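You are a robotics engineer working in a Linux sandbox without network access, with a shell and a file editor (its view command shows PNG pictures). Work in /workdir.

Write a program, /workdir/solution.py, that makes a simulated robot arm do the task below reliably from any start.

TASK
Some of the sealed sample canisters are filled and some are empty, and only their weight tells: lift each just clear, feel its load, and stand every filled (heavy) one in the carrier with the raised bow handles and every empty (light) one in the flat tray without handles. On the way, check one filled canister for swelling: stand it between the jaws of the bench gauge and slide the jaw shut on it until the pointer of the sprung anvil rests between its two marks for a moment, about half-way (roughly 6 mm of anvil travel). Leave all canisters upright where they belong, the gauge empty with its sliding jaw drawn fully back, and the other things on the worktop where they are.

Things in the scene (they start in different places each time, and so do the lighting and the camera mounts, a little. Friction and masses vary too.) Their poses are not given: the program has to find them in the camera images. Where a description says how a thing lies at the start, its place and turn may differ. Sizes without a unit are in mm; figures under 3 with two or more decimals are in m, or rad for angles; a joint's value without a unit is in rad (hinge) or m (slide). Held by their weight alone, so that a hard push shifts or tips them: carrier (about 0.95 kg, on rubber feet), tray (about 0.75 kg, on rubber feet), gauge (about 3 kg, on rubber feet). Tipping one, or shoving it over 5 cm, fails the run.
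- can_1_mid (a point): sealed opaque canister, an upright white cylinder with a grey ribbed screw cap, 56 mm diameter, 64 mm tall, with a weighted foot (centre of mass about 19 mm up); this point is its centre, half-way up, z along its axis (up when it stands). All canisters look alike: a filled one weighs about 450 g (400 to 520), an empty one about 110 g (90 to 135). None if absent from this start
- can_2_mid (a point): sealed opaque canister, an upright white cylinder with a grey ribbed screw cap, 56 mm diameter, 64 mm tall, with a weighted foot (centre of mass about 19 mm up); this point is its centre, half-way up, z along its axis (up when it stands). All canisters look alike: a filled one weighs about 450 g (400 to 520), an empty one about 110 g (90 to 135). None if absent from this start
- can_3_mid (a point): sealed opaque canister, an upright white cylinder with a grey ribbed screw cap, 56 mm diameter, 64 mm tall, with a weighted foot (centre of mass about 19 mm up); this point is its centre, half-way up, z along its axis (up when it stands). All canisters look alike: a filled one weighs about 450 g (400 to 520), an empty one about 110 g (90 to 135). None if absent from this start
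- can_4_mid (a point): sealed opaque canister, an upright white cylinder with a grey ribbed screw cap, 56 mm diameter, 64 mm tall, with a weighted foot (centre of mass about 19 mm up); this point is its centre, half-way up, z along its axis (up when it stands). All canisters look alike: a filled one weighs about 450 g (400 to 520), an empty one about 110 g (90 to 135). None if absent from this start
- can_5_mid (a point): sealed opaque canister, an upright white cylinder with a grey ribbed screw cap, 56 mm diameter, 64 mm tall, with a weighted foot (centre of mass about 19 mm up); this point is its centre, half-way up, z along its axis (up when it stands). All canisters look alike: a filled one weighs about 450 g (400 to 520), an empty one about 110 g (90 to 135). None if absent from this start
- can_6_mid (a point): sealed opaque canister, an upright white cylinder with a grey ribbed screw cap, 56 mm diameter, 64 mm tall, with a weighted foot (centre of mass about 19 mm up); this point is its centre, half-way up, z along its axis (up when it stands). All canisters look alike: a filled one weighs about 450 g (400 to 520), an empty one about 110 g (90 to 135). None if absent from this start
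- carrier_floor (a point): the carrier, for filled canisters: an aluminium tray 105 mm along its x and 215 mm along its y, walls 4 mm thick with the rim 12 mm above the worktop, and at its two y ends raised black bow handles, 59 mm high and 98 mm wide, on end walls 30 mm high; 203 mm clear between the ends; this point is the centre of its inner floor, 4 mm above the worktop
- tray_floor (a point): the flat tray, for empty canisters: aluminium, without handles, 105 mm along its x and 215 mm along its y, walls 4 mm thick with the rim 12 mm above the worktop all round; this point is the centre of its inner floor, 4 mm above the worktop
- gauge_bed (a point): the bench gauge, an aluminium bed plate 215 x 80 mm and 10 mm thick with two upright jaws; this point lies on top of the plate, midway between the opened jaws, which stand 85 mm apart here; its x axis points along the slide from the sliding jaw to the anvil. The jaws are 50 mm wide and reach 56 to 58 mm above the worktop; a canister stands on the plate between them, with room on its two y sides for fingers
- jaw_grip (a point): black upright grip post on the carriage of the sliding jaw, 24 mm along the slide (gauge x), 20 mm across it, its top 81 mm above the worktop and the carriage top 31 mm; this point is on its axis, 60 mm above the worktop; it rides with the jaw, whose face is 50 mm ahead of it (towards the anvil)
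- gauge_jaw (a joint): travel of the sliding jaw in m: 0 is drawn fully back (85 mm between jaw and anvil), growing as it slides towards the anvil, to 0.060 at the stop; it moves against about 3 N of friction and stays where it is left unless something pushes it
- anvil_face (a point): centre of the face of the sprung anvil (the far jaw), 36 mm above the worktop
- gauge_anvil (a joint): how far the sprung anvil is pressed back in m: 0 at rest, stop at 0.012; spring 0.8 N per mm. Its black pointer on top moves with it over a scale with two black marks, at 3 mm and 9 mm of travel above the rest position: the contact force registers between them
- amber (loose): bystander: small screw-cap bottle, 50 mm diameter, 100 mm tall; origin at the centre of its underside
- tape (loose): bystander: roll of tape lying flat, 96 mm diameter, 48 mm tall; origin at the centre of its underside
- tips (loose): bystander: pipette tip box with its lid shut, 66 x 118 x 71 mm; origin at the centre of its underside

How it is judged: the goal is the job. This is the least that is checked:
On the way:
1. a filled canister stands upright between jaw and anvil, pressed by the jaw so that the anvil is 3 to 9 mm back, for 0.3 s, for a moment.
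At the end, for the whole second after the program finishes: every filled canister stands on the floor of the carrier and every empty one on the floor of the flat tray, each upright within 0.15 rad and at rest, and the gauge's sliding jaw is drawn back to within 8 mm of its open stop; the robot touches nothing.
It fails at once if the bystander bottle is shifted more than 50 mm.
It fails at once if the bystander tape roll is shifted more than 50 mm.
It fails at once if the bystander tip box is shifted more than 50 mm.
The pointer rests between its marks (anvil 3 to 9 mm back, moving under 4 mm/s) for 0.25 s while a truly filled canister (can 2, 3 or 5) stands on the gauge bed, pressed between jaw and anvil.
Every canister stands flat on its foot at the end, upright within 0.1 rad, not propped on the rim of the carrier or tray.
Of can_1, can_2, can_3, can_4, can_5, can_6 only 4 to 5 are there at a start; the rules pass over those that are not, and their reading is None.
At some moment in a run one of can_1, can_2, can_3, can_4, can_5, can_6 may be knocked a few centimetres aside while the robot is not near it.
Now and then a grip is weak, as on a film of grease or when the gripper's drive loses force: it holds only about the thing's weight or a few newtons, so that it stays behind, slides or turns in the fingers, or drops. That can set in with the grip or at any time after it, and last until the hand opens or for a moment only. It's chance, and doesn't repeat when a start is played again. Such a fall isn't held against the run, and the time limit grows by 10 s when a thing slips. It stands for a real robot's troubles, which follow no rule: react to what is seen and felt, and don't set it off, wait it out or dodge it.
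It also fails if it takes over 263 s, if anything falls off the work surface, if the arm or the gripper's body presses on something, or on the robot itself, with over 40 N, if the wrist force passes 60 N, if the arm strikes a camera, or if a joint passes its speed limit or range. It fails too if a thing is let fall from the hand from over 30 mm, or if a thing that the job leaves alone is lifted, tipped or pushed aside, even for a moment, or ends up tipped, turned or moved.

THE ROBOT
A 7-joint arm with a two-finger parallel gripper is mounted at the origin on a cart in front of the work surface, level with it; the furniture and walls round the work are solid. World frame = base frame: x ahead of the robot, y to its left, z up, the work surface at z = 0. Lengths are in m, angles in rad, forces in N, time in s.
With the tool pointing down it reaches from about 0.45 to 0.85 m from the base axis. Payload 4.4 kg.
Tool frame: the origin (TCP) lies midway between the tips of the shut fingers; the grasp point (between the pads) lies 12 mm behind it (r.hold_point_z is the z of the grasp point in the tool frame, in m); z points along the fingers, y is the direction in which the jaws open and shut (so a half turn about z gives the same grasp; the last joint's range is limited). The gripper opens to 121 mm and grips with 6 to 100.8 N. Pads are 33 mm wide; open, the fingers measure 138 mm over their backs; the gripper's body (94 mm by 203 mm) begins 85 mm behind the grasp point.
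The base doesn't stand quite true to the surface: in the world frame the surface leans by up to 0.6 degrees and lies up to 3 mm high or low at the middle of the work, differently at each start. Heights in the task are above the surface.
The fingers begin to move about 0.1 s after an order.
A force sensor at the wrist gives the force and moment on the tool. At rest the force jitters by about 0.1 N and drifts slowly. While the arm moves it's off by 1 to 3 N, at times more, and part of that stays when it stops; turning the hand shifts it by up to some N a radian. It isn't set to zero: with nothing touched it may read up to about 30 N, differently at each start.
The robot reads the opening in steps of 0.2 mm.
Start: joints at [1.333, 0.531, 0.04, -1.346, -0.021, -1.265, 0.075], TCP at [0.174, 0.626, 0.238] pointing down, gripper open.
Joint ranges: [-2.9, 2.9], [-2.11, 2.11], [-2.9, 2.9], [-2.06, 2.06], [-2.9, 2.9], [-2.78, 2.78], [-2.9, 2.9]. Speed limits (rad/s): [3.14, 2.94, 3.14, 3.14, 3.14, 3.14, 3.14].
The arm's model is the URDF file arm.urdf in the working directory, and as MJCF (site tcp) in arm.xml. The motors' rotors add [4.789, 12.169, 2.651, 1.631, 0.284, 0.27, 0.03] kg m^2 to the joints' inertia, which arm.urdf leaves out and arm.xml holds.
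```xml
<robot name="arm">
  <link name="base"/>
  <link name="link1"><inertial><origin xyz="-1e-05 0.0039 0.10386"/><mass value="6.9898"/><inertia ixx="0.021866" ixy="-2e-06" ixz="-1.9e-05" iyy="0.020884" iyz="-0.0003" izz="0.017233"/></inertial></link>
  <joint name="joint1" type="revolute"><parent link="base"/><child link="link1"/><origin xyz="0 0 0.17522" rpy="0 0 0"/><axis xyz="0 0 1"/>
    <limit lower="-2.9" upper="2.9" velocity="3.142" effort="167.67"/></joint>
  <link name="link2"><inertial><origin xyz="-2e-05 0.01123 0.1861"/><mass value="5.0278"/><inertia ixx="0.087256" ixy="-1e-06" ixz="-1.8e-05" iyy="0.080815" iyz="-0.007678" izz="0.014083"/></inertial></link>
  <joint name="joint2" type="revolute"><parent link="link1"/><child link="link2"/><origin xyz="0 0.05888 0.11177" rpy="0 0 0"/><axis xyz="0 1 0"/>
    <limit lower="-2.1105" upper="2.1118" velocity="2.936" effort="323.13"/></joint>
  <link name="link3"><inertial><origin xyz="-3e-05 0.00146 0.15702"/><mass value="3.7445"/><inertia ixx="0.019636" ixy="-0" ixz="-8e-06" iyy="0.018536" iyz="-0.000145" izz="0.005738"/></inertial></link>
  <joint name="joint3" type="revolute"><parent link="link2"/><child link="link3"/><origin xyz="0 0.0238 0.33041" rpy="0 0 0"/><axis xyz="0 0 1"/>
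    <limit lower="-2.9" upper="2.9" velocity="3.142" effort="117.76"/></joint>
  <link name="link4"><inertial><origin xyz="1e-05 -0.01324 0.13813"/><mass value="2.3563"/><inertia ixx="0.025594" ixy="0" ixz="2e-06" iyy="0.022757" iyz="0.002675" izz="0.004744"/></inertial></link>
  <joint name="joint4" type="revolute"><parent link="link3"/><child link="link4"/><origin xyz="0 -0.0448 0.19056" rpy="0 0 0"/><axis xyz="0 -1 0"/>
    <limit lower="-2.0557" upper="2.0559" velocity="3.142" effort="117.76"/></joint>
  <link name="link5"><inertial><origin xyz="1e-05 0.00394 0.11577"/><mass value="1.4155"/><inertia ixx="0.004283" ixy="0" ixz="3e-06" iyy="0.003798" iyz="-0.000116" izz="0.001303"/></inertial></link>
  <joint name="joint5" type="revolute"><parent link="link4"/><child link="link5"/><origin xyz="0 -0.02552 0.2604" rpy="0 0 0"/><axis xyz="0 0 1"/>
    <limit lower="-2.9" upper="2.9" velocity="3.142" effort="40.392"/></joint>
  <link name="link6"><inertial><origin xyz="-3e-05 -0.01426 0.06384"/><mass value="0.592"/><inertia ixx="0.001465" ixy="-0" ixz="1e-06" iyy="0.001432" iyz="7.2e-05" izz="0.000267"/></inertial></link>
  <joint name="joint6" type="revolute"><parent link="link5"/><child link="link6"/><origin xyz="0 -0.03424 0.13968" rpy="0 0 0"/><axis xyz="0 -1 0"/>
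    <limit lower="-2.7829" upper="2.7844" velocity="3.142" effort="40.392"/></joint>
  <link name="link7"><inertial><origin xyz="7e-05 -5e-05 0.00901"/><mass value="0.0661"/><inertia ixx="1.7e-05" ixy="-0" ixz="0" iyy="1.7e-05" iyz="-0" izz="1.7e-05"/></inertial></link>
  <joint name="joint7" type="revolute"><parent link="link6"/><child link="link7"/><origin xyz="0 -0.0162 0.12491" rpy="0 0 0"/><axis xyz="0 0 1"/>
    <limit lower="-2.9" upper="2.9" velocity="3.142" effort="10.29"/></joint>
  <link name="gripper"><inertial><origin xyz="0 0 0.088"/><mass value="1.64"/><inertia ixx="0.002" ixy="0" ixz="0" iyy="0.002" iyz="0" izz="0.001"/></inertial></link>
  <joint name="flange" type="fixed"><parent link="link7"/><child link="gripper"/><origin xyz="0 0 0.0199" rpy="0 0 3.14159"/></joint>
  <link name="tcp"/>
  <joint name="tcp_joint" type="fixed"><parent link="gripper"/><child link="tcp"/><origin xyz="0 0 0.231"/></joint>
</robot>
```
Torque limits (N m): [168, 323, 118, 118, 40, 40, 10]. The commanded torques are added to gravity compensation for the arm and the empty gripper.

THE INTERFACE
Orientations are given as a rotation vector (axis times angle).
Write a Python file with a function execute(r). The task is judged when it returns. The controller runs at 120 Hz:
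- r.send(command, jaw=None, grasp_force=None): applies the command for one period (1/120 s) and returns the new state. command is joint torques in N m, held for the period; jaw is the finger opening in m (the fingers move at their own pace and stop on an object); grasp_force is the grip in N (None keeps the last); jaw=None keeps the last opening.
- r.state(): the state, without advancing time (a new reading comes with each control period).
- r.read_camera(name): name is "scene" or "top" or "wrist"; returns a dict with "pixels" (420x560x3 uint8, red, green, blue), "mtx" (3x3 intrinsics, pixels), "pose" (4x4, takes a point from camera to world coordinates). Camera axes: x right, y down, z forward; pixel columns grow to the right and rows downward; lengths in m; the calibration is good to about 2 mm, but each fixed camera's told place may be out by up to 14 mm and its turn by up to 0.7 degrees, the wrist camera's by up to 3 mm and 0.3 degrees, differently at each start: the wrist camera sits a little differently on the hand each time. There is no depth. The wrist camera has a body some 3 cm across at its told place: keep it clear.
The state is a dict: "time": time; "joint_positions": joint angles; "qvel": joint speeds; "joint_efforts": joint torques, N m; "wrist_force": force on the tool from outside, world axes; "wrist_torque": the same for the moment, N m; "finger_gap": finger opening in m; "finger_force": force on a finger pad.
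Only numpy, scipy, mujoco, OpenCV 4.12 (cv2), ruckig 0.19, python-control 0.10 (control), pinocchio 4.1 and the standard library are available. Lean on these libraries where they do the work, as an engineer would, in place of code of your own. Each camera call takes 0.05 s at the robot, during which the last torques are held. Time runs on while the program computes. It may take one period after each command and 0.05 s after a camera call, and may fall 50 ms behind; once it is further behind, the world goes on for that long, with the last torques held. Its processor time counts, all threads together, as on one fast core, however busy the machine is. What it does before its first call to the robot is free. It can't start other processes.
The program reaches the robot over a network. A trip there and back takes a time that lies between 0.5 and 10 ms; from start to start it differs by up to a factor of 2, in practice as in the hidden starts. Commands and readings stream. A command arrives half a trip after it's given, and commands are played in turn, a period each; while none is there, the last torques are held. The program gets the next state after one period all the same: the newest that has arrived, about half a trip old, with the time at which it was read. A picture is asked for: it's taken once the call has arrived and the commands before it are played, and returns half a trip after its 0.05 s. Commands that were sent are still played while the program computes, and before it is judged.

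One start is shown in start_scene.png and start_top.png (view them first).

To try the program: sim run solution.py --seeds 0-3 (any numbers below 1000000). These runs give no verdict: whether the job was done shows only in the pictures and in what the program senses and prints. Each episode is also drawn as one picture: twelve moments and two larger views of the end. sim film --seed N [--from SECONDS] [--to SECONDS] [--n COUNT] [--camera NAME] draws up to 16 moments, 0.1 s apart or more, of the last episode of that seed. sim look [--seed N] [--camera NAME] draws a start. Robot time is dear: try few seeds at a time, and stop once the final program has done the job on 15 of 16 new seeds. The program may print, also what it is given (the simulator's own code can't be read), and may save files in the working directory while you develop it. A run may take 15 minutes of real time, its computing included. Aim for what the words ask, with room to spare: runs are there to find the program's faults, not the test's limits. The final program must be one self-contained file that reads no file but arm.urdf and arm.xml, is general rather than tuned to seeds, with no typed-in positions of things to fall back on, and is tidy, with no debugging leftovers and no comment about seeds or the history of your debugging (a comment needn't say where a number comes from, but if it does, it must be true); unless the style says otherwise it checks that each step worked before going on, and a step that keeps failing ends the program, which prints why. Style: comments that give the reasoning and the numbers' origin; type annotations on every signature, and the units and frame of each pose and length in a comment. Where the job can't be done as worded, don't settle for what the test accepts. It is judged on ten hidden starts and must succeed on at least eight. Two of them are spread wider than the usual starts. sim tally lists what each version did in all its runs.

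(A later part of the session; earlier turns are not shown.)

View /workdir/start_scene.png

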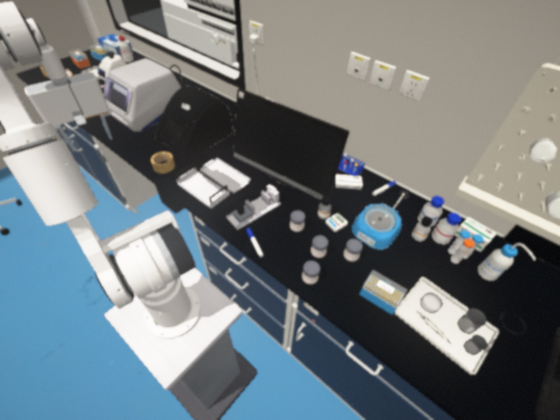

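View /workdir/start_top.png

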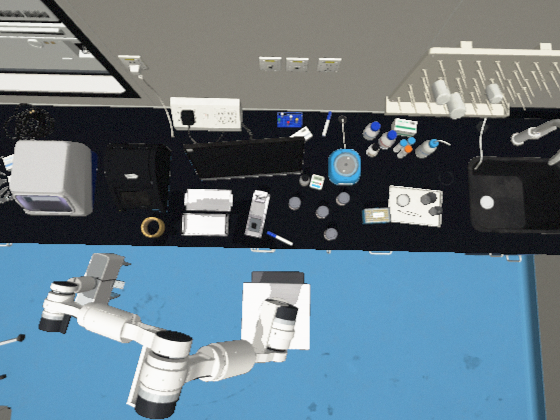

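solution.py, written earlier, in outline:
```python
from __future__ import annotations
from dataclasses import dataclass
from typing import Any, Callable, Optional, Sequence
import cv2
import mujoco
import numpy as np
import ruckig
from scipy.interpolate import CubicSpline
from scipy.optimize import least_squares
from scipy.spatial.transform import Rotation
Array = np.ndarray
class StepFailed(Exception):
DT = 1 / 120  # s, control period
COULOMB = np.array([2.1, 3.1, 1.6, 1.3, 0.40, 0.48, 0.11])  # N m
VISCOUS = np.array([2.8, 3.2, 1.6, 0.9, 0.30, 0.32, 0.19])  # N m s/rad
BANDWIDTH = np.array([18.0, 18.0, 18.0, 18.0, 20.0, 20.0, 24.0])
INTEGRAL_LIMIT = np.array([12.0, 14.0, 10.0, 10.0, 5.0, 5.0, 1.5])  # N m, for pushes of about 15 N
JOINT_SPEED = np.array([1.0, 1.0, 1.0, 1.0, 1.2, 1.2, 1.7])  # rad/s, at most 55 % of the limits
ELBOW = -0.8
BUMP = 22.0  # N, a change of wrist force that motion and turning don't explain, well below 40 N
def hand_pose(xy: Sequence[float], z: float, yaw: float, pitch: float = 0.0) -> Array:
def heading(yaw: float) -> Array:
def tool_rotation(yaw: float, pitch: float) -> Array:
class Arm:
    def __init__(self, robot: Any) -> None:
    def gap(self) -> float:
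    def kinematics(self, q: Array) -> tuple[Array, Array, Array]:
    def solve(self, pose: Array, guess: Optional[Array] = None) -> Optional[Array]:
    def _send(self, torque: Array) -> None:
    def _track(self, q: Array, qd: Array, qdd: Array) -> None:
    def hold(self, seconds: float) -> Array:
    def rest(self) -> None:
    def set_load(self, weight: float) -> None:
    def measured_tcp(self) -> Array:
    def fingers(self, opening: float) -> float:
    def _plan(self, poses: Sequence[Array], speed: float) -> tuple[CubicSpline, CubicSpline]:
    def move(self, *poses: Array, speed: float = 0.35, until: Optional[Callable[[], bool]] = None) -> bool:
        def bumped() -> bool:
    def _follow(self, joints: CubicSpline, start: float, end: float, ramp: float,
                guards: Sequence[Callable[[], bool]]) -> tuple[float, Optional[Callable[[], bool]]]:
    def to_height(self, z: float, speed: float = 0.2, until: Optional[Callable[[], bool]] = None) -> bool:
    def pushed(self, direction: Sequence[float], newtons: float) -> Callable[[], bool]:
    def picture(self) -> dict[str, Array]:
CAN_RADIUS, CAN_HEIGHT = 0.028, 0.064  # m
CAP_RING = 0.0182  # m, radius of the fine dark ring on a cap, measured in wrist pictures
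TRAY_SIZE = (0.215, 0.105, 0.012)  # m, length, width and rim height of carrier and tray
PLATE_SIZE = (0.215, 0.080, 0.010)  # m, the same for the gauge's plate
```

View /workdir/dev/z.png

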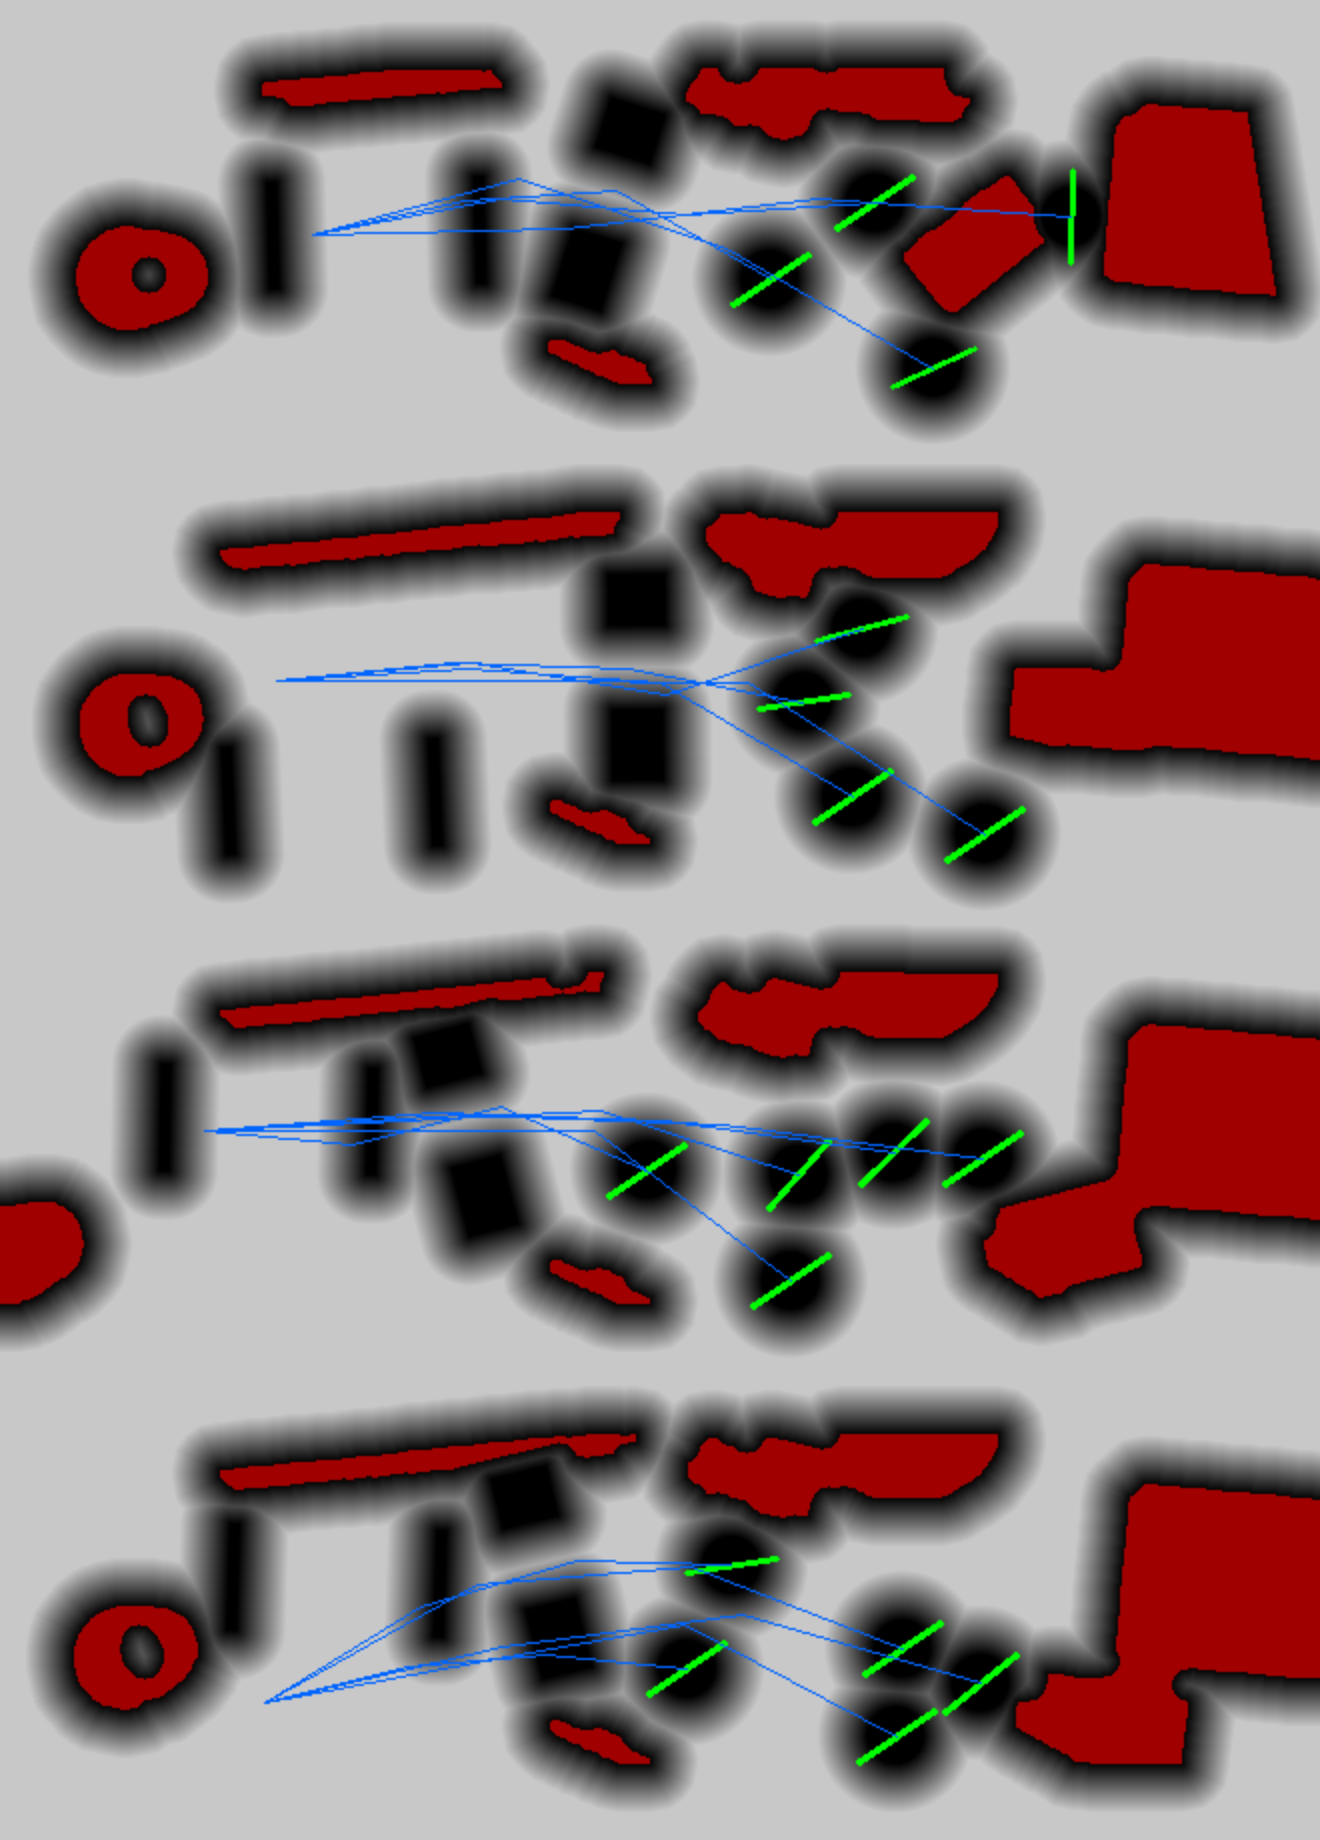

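```bash
cd /workdir; sim run dev/logged.py --seeds 0; cat > dev/show.py <<'E'
import pickle,glob,cv2,sys,os,numpy as np
import matplotlib; matplotlib.use('Agg'); import matplotlib.pyplot as plt
fn=sys.argv[1] if len(sys.argv)>1 else max(glob.glob('dev/log/*'),key=os.path.getmtime)
t0,t1=(float(sys.argv[2]),float(sys.argv[3])) if len(sys.argv)>3 else (0,999)
D=pickle.load(open(fn,'rb'));L=D['L'];L=L[(L[:,0]>t0)&(L[:,0]<t1)]
ims=[]
for c,g,t in D['V']:
    if t0<t<t1:
        im=c['pixels'][:272,:,::-1].copy();cv2.putText(im,'%.1f'%t,(5,20),0,.6,(0,255,255));ims.append(im)
n=4 if len(ims)>9 else 3
ims+=[ims[0]*0]*(-len(ims)%n)
cv2.imwrite('dev/v.png',np.vstack([np.hstack(ims[k:k+n]) for k in range(0,len(ims),n)]))
import mujoco
m=mujoco.MjModel.from_xml_path('arm.xml');d=mujoco.MjData(m)
def fk(q): d.qpos[:]=q;mujoco.mj_kinematics(m,d);return d.site_xpos[0].copy()
R=np.array([fk(q) for q in L[:,1:8]]);P=np.array([fk(q) for q in L[:,8:15]]);t=L[:,0]
f,ax=plt.subplots(5,1,figsize=(22,13),sharex=True)
ax[0].plot(t,P);ax[1].plot(t,1e3*(R-P));ax[2].plot(t,L[:,15:18]-L[0,15:18]);ax[3].plot(t,L[:,21]);ax[3].plot(t,L[:,23]);ax[4].plot(t,L[:,22])
for a in ax:a.grid()
plt.tight_layout();plt.savefig('dev/l.png',dpi=90)
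E
python dev/show.py
```

View /workdir/dev/v.png

View /workdir/dev/l.png

```text
seed 0: ran (110.02 s, 1.33 s of it while the program computed)
  peaks (forces smoothed over 0.04 s; joint_speed as a share of its limit): {'wrist_N': 22.36, 'joint_speed': 0.54}
  printed:
       9.8 s  4 canisters; the jaw stands at 10 mm
      15.5 s  jaw drawn back to -3.0 mm
      21.4 s  filled canister, 5.0 N
      36.8 s  jaw drawn back to -3.5 mm
      43.2 s  filled canister, 5.0 N
      56.3 s  empty canister, 1.6 N
      71.7 s  empty canister, 1.2 N
      87.0 s  empty canister, 1.3 N
      96.9 s  the canister is not seen standing where it was set down
     108.2 s  done: 1 filled in the carrier, 3 empty in the tray
    dev/log/26090925948.pkl
seed 0 drawn, picture: /workdir/pics/film_7_0.png
1 run
```

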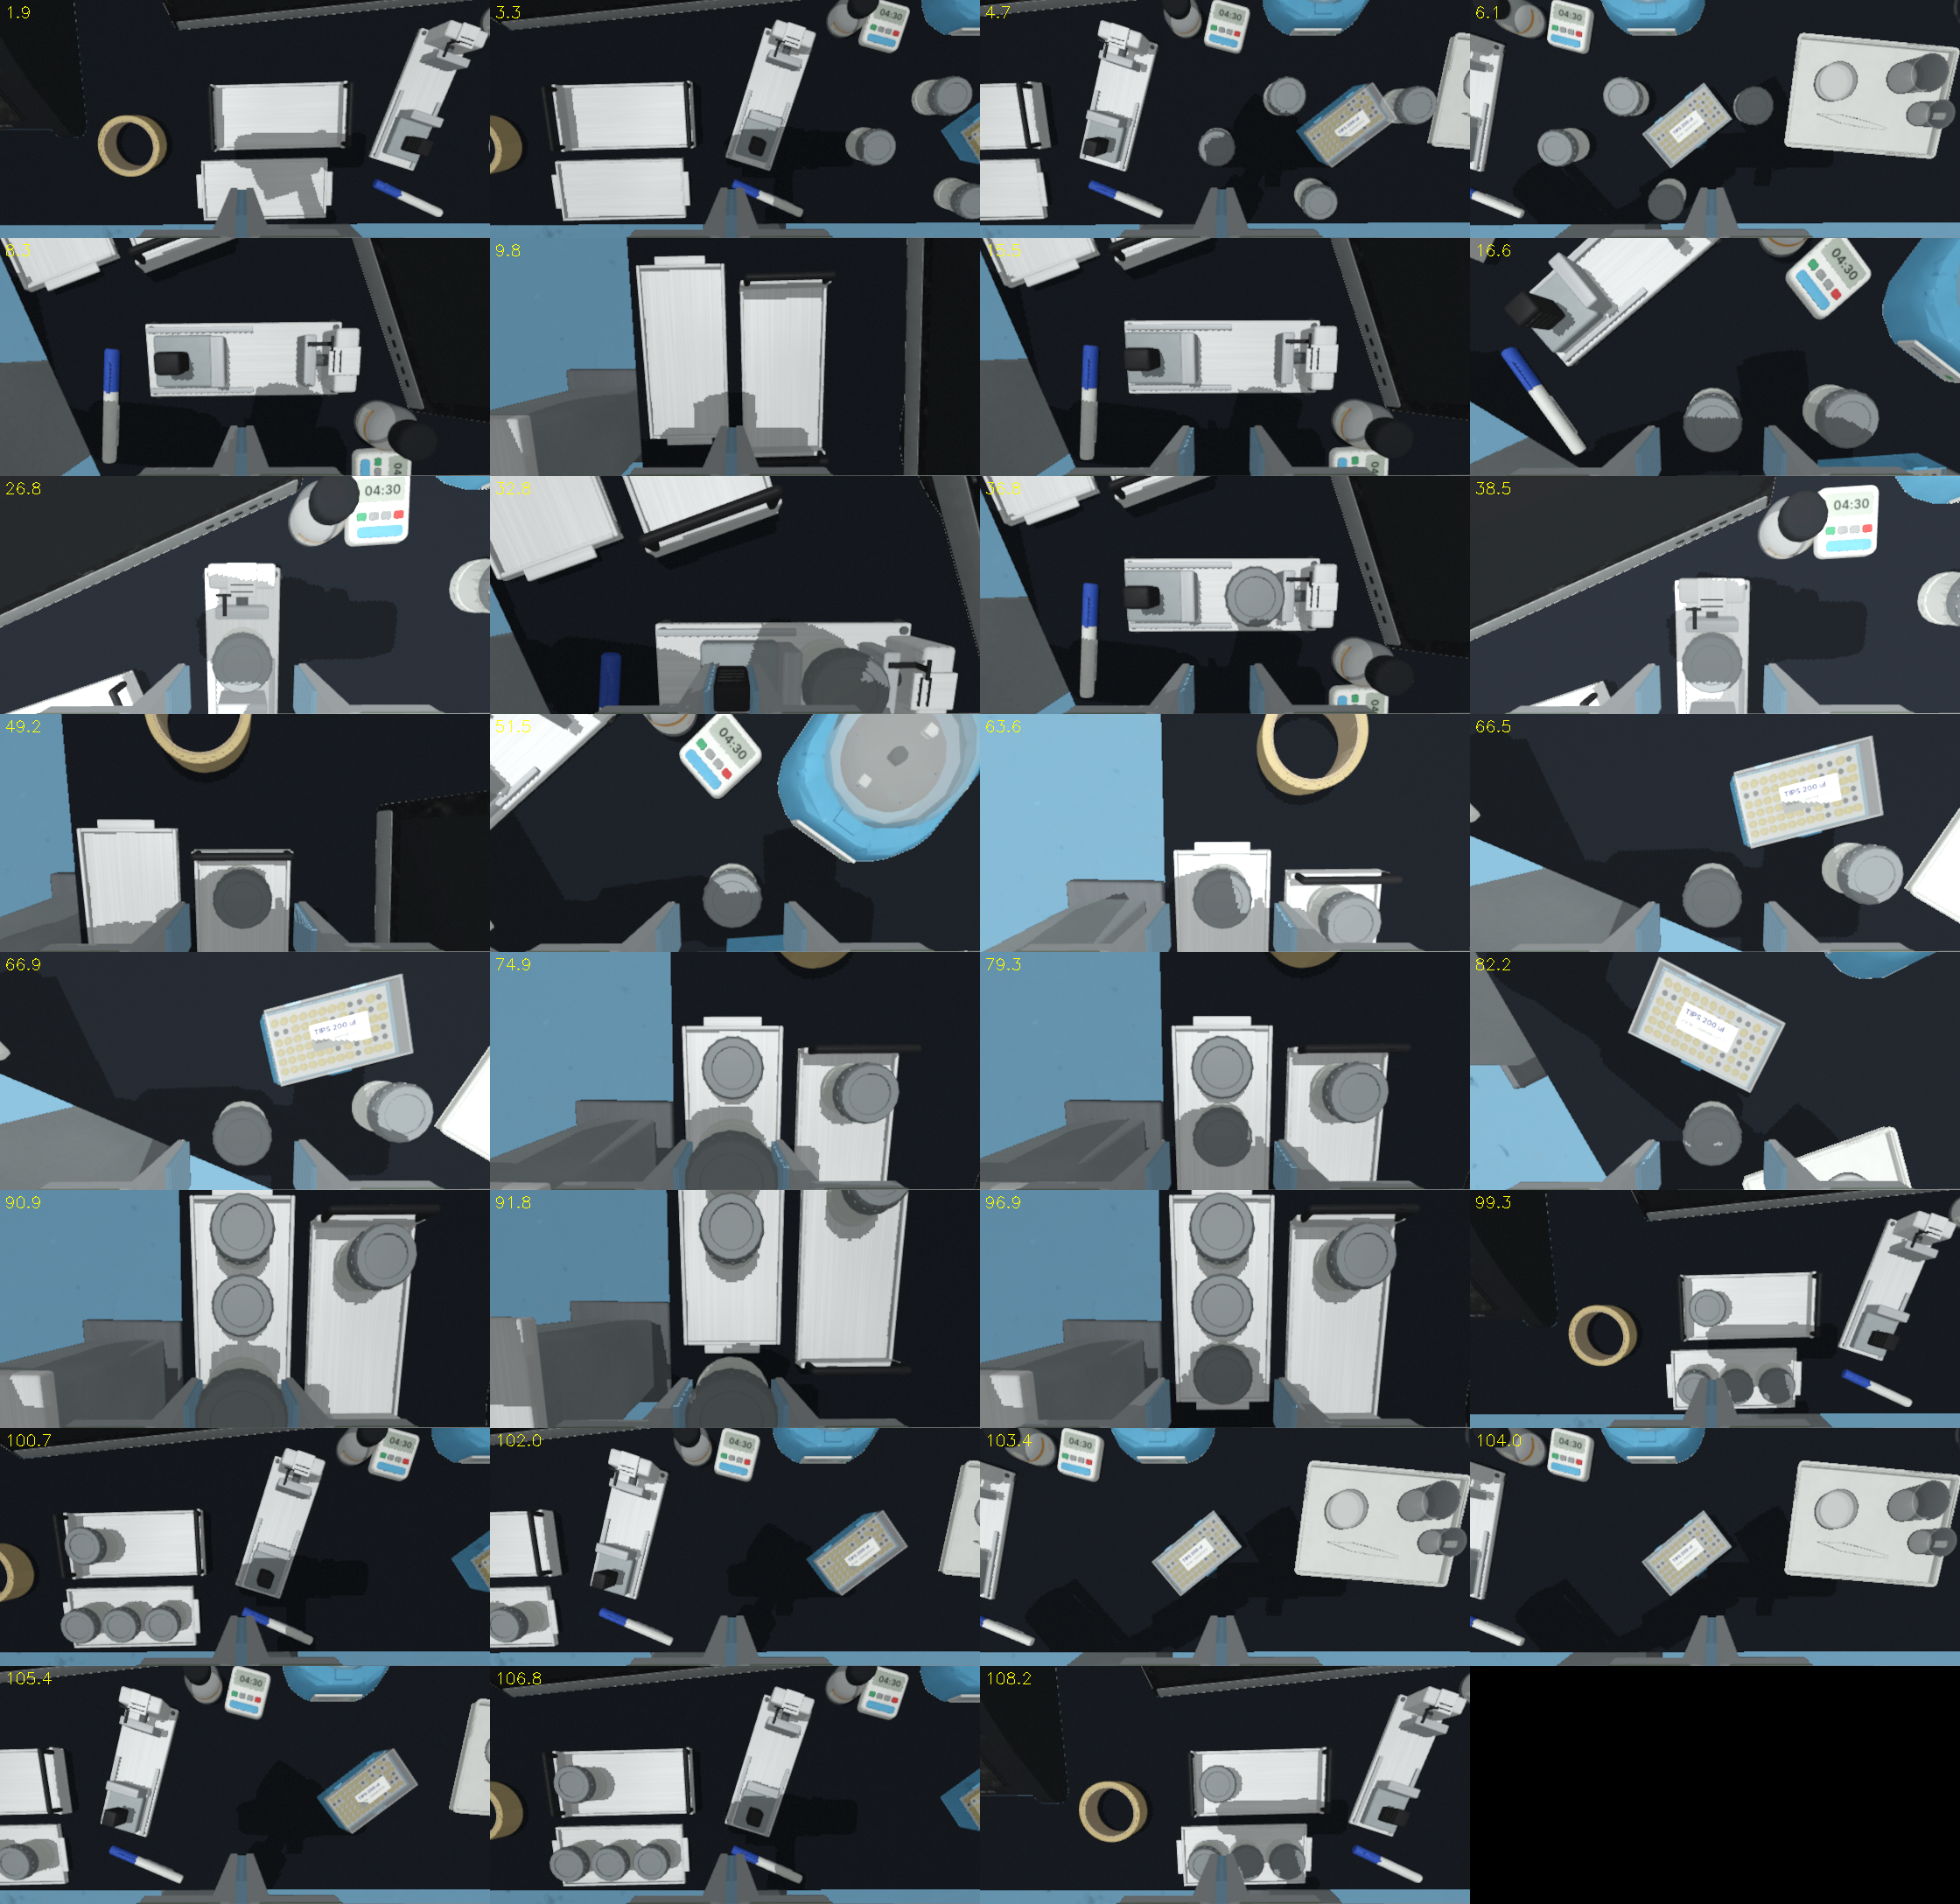

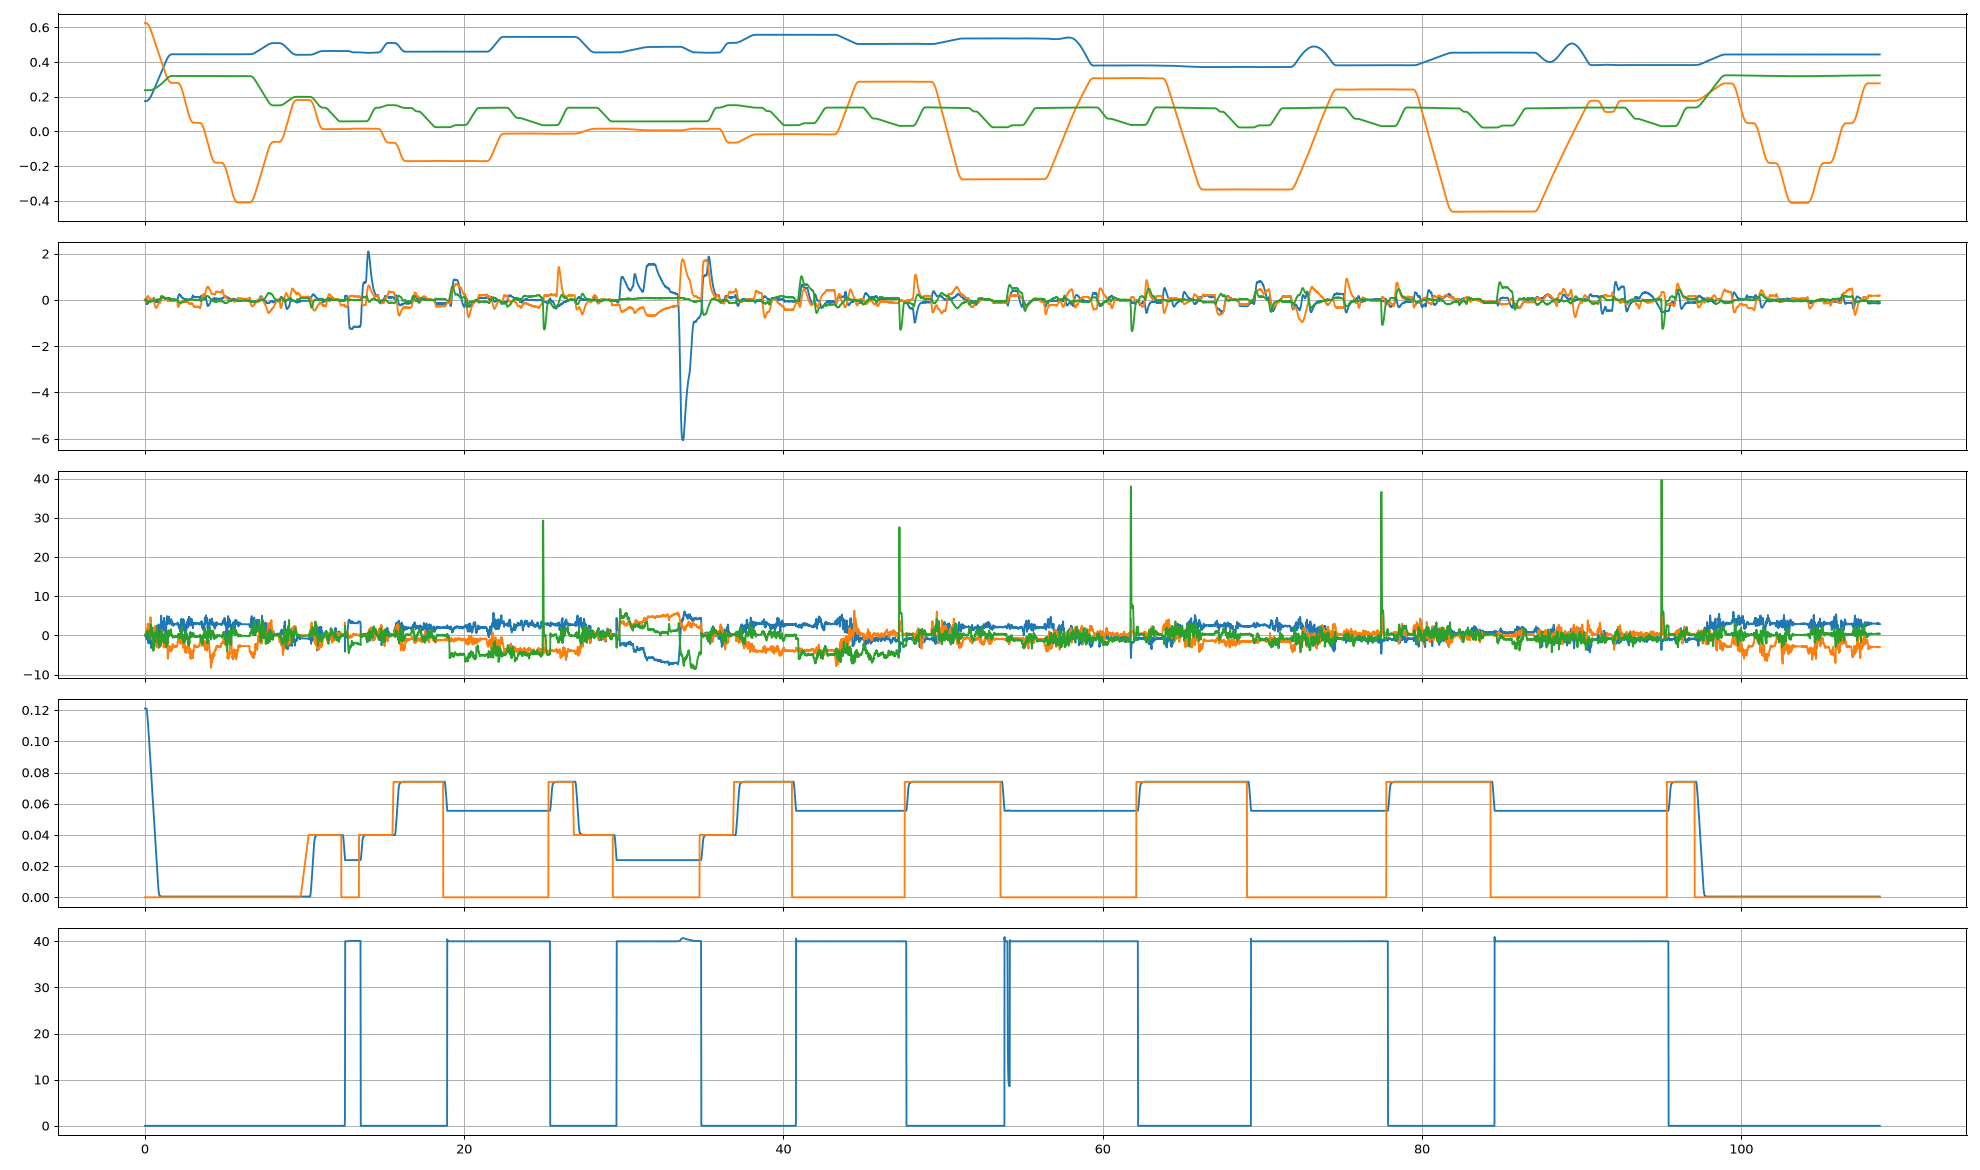

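```bash
cd /workdir; cat > dev/ld.py <<'E'
import pickle,glob,time,sys,os
sys.path.insert(0,'.');from solution import *
np.set_printoptions(precision=3,suppress=True,linewidth=150)
def load(fn):
    D=pickle.load(open(fn,'rb'));cal=Calibration(*D['cal']);F=[Fixture(*f) for f in D['F']]
    fl=lambda xy: .01 if F[2].covers(xy) else .004 if F[0].covers(xy) or F[1].covers(xy) else 0
    return {round(t,1):View(c,g,cal) for c,g,t in D['V']},F,fl,D['L']
logs=sorted(glob.glob('dev/log/*'),key=os.path.getmtime)
E
cat > dev/t5.py <<'E'
from ld import *
V,F,fl,L=load(logs[0]);g=F[2]
o=[]
for t in (32.8,36.8,26.8):
    v=V[t];P=g.to_bench(grid((.05,-.03),.0001,(600,600),.066));im=v.sample(v.colour,P).transpose(1,0,2)[::-1,:,::-1].astype('u1').copy()
    for x in range(50,110,5): cv2.line(im,((x-50)*10,0),((x-50)*10,30),(0,150,0));cv2.putText(im,str(x),((x-50)*10,42),0,.4,(0,0,255))
    for y in range(-30,30,5): cv2.putText(im,'-- %d'%y,(0,(30-y)*10+4),0,.4,(0,0,255))
    o.append(im);print(g.to_local(v.pose()[:2,3]),v.pose()[2,3])
o2=[cv2.resize(np.clip(V[96.9].colour[150:270,220:340,::-1]*2,0,255).astype('u1'),(600,600)),cv2.resize(np.dstack([V[96.9].bright[150:270,220:340]*255]*3).astype('u1'),(600,600)),cv2.resize(V[32.8].colour[160:280,420:540,::-1].astype('u1'),(600,600),interpolation=2)]
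cv2.imwrite('dev/z.png',np.vstack([np.hstack(o),np.hstack(o2)]))
for t,v in V.items(): print(t,np.percentile(v.colour.max(2)[:258],[5,10,20,35]),len(find_caps(v,fl)))
print(V[96.9].colour[205:208,280])
E
python dev/t5.py
```

View /workdir/dev/z.png

```text
[-0.041  0.068] 0.2657684505294526
[0.002 0.008] 0.35988442165703594
[ 0.085 -0.002] 0.3448013769792512
1.9 [19. 22. 28. 29.] 0
3.3 [19. 26. 27. 28.] 2
4.7 [20. 29. 29. 30.] 4
6.1 [22. 23. 34. 34.] 3
8.3 [18. 19. 21. 29.] 0
9.8 [18. 20. 26. 28.] 0
15.5 [18. 19. 21. 29.] 0
16.6 [22. 23. 33. 34.] 2
26.8 [40. 43. 45. 57.] 1
32.8 [18. 23. 28. 29.] 1
36.8 [19. 20. 23. 31.] 1
38.5 [43. 47. 48. 61.] 1
49.2 [23. 24. 30. 31.] 1
51.5 [26. 27. 30. 41.] 1
63.6 [46. 46. 47. 47.] 2
66.5 [34. 34. 36. 51.] 2
66.9 [34. 34. 36. 51.] 2
74.9 [30. 30. 31. 33.] 2
79.3 [30. 31. 31. 33.] 3
82.2 [31. 32. 46. 47.] 1
90.9 [28. 28. 30. 86.] 0
91.8 [26. 26. 27. 77.] 0
96.9 [28. 28. 29. 86.] 0
99.3 [21. 23. 30. 31.] 1
100.7 [19. 26. 27. 28.] 4
102.0 [20. 29. 30. 31.] 1
103.4 [22. 23. 33. 34.] 0
104.0 [22. 23. 33. 34.] 0
105.4 [20. 29. 30. 31.] 1
106.8 [19. 26. 27. 28.] 4
108.2 [21. 23. 30. 31.] 1
[[73. 77. 78.]
 [72. 77. 79.]
 [71. 76. 78.]]
```

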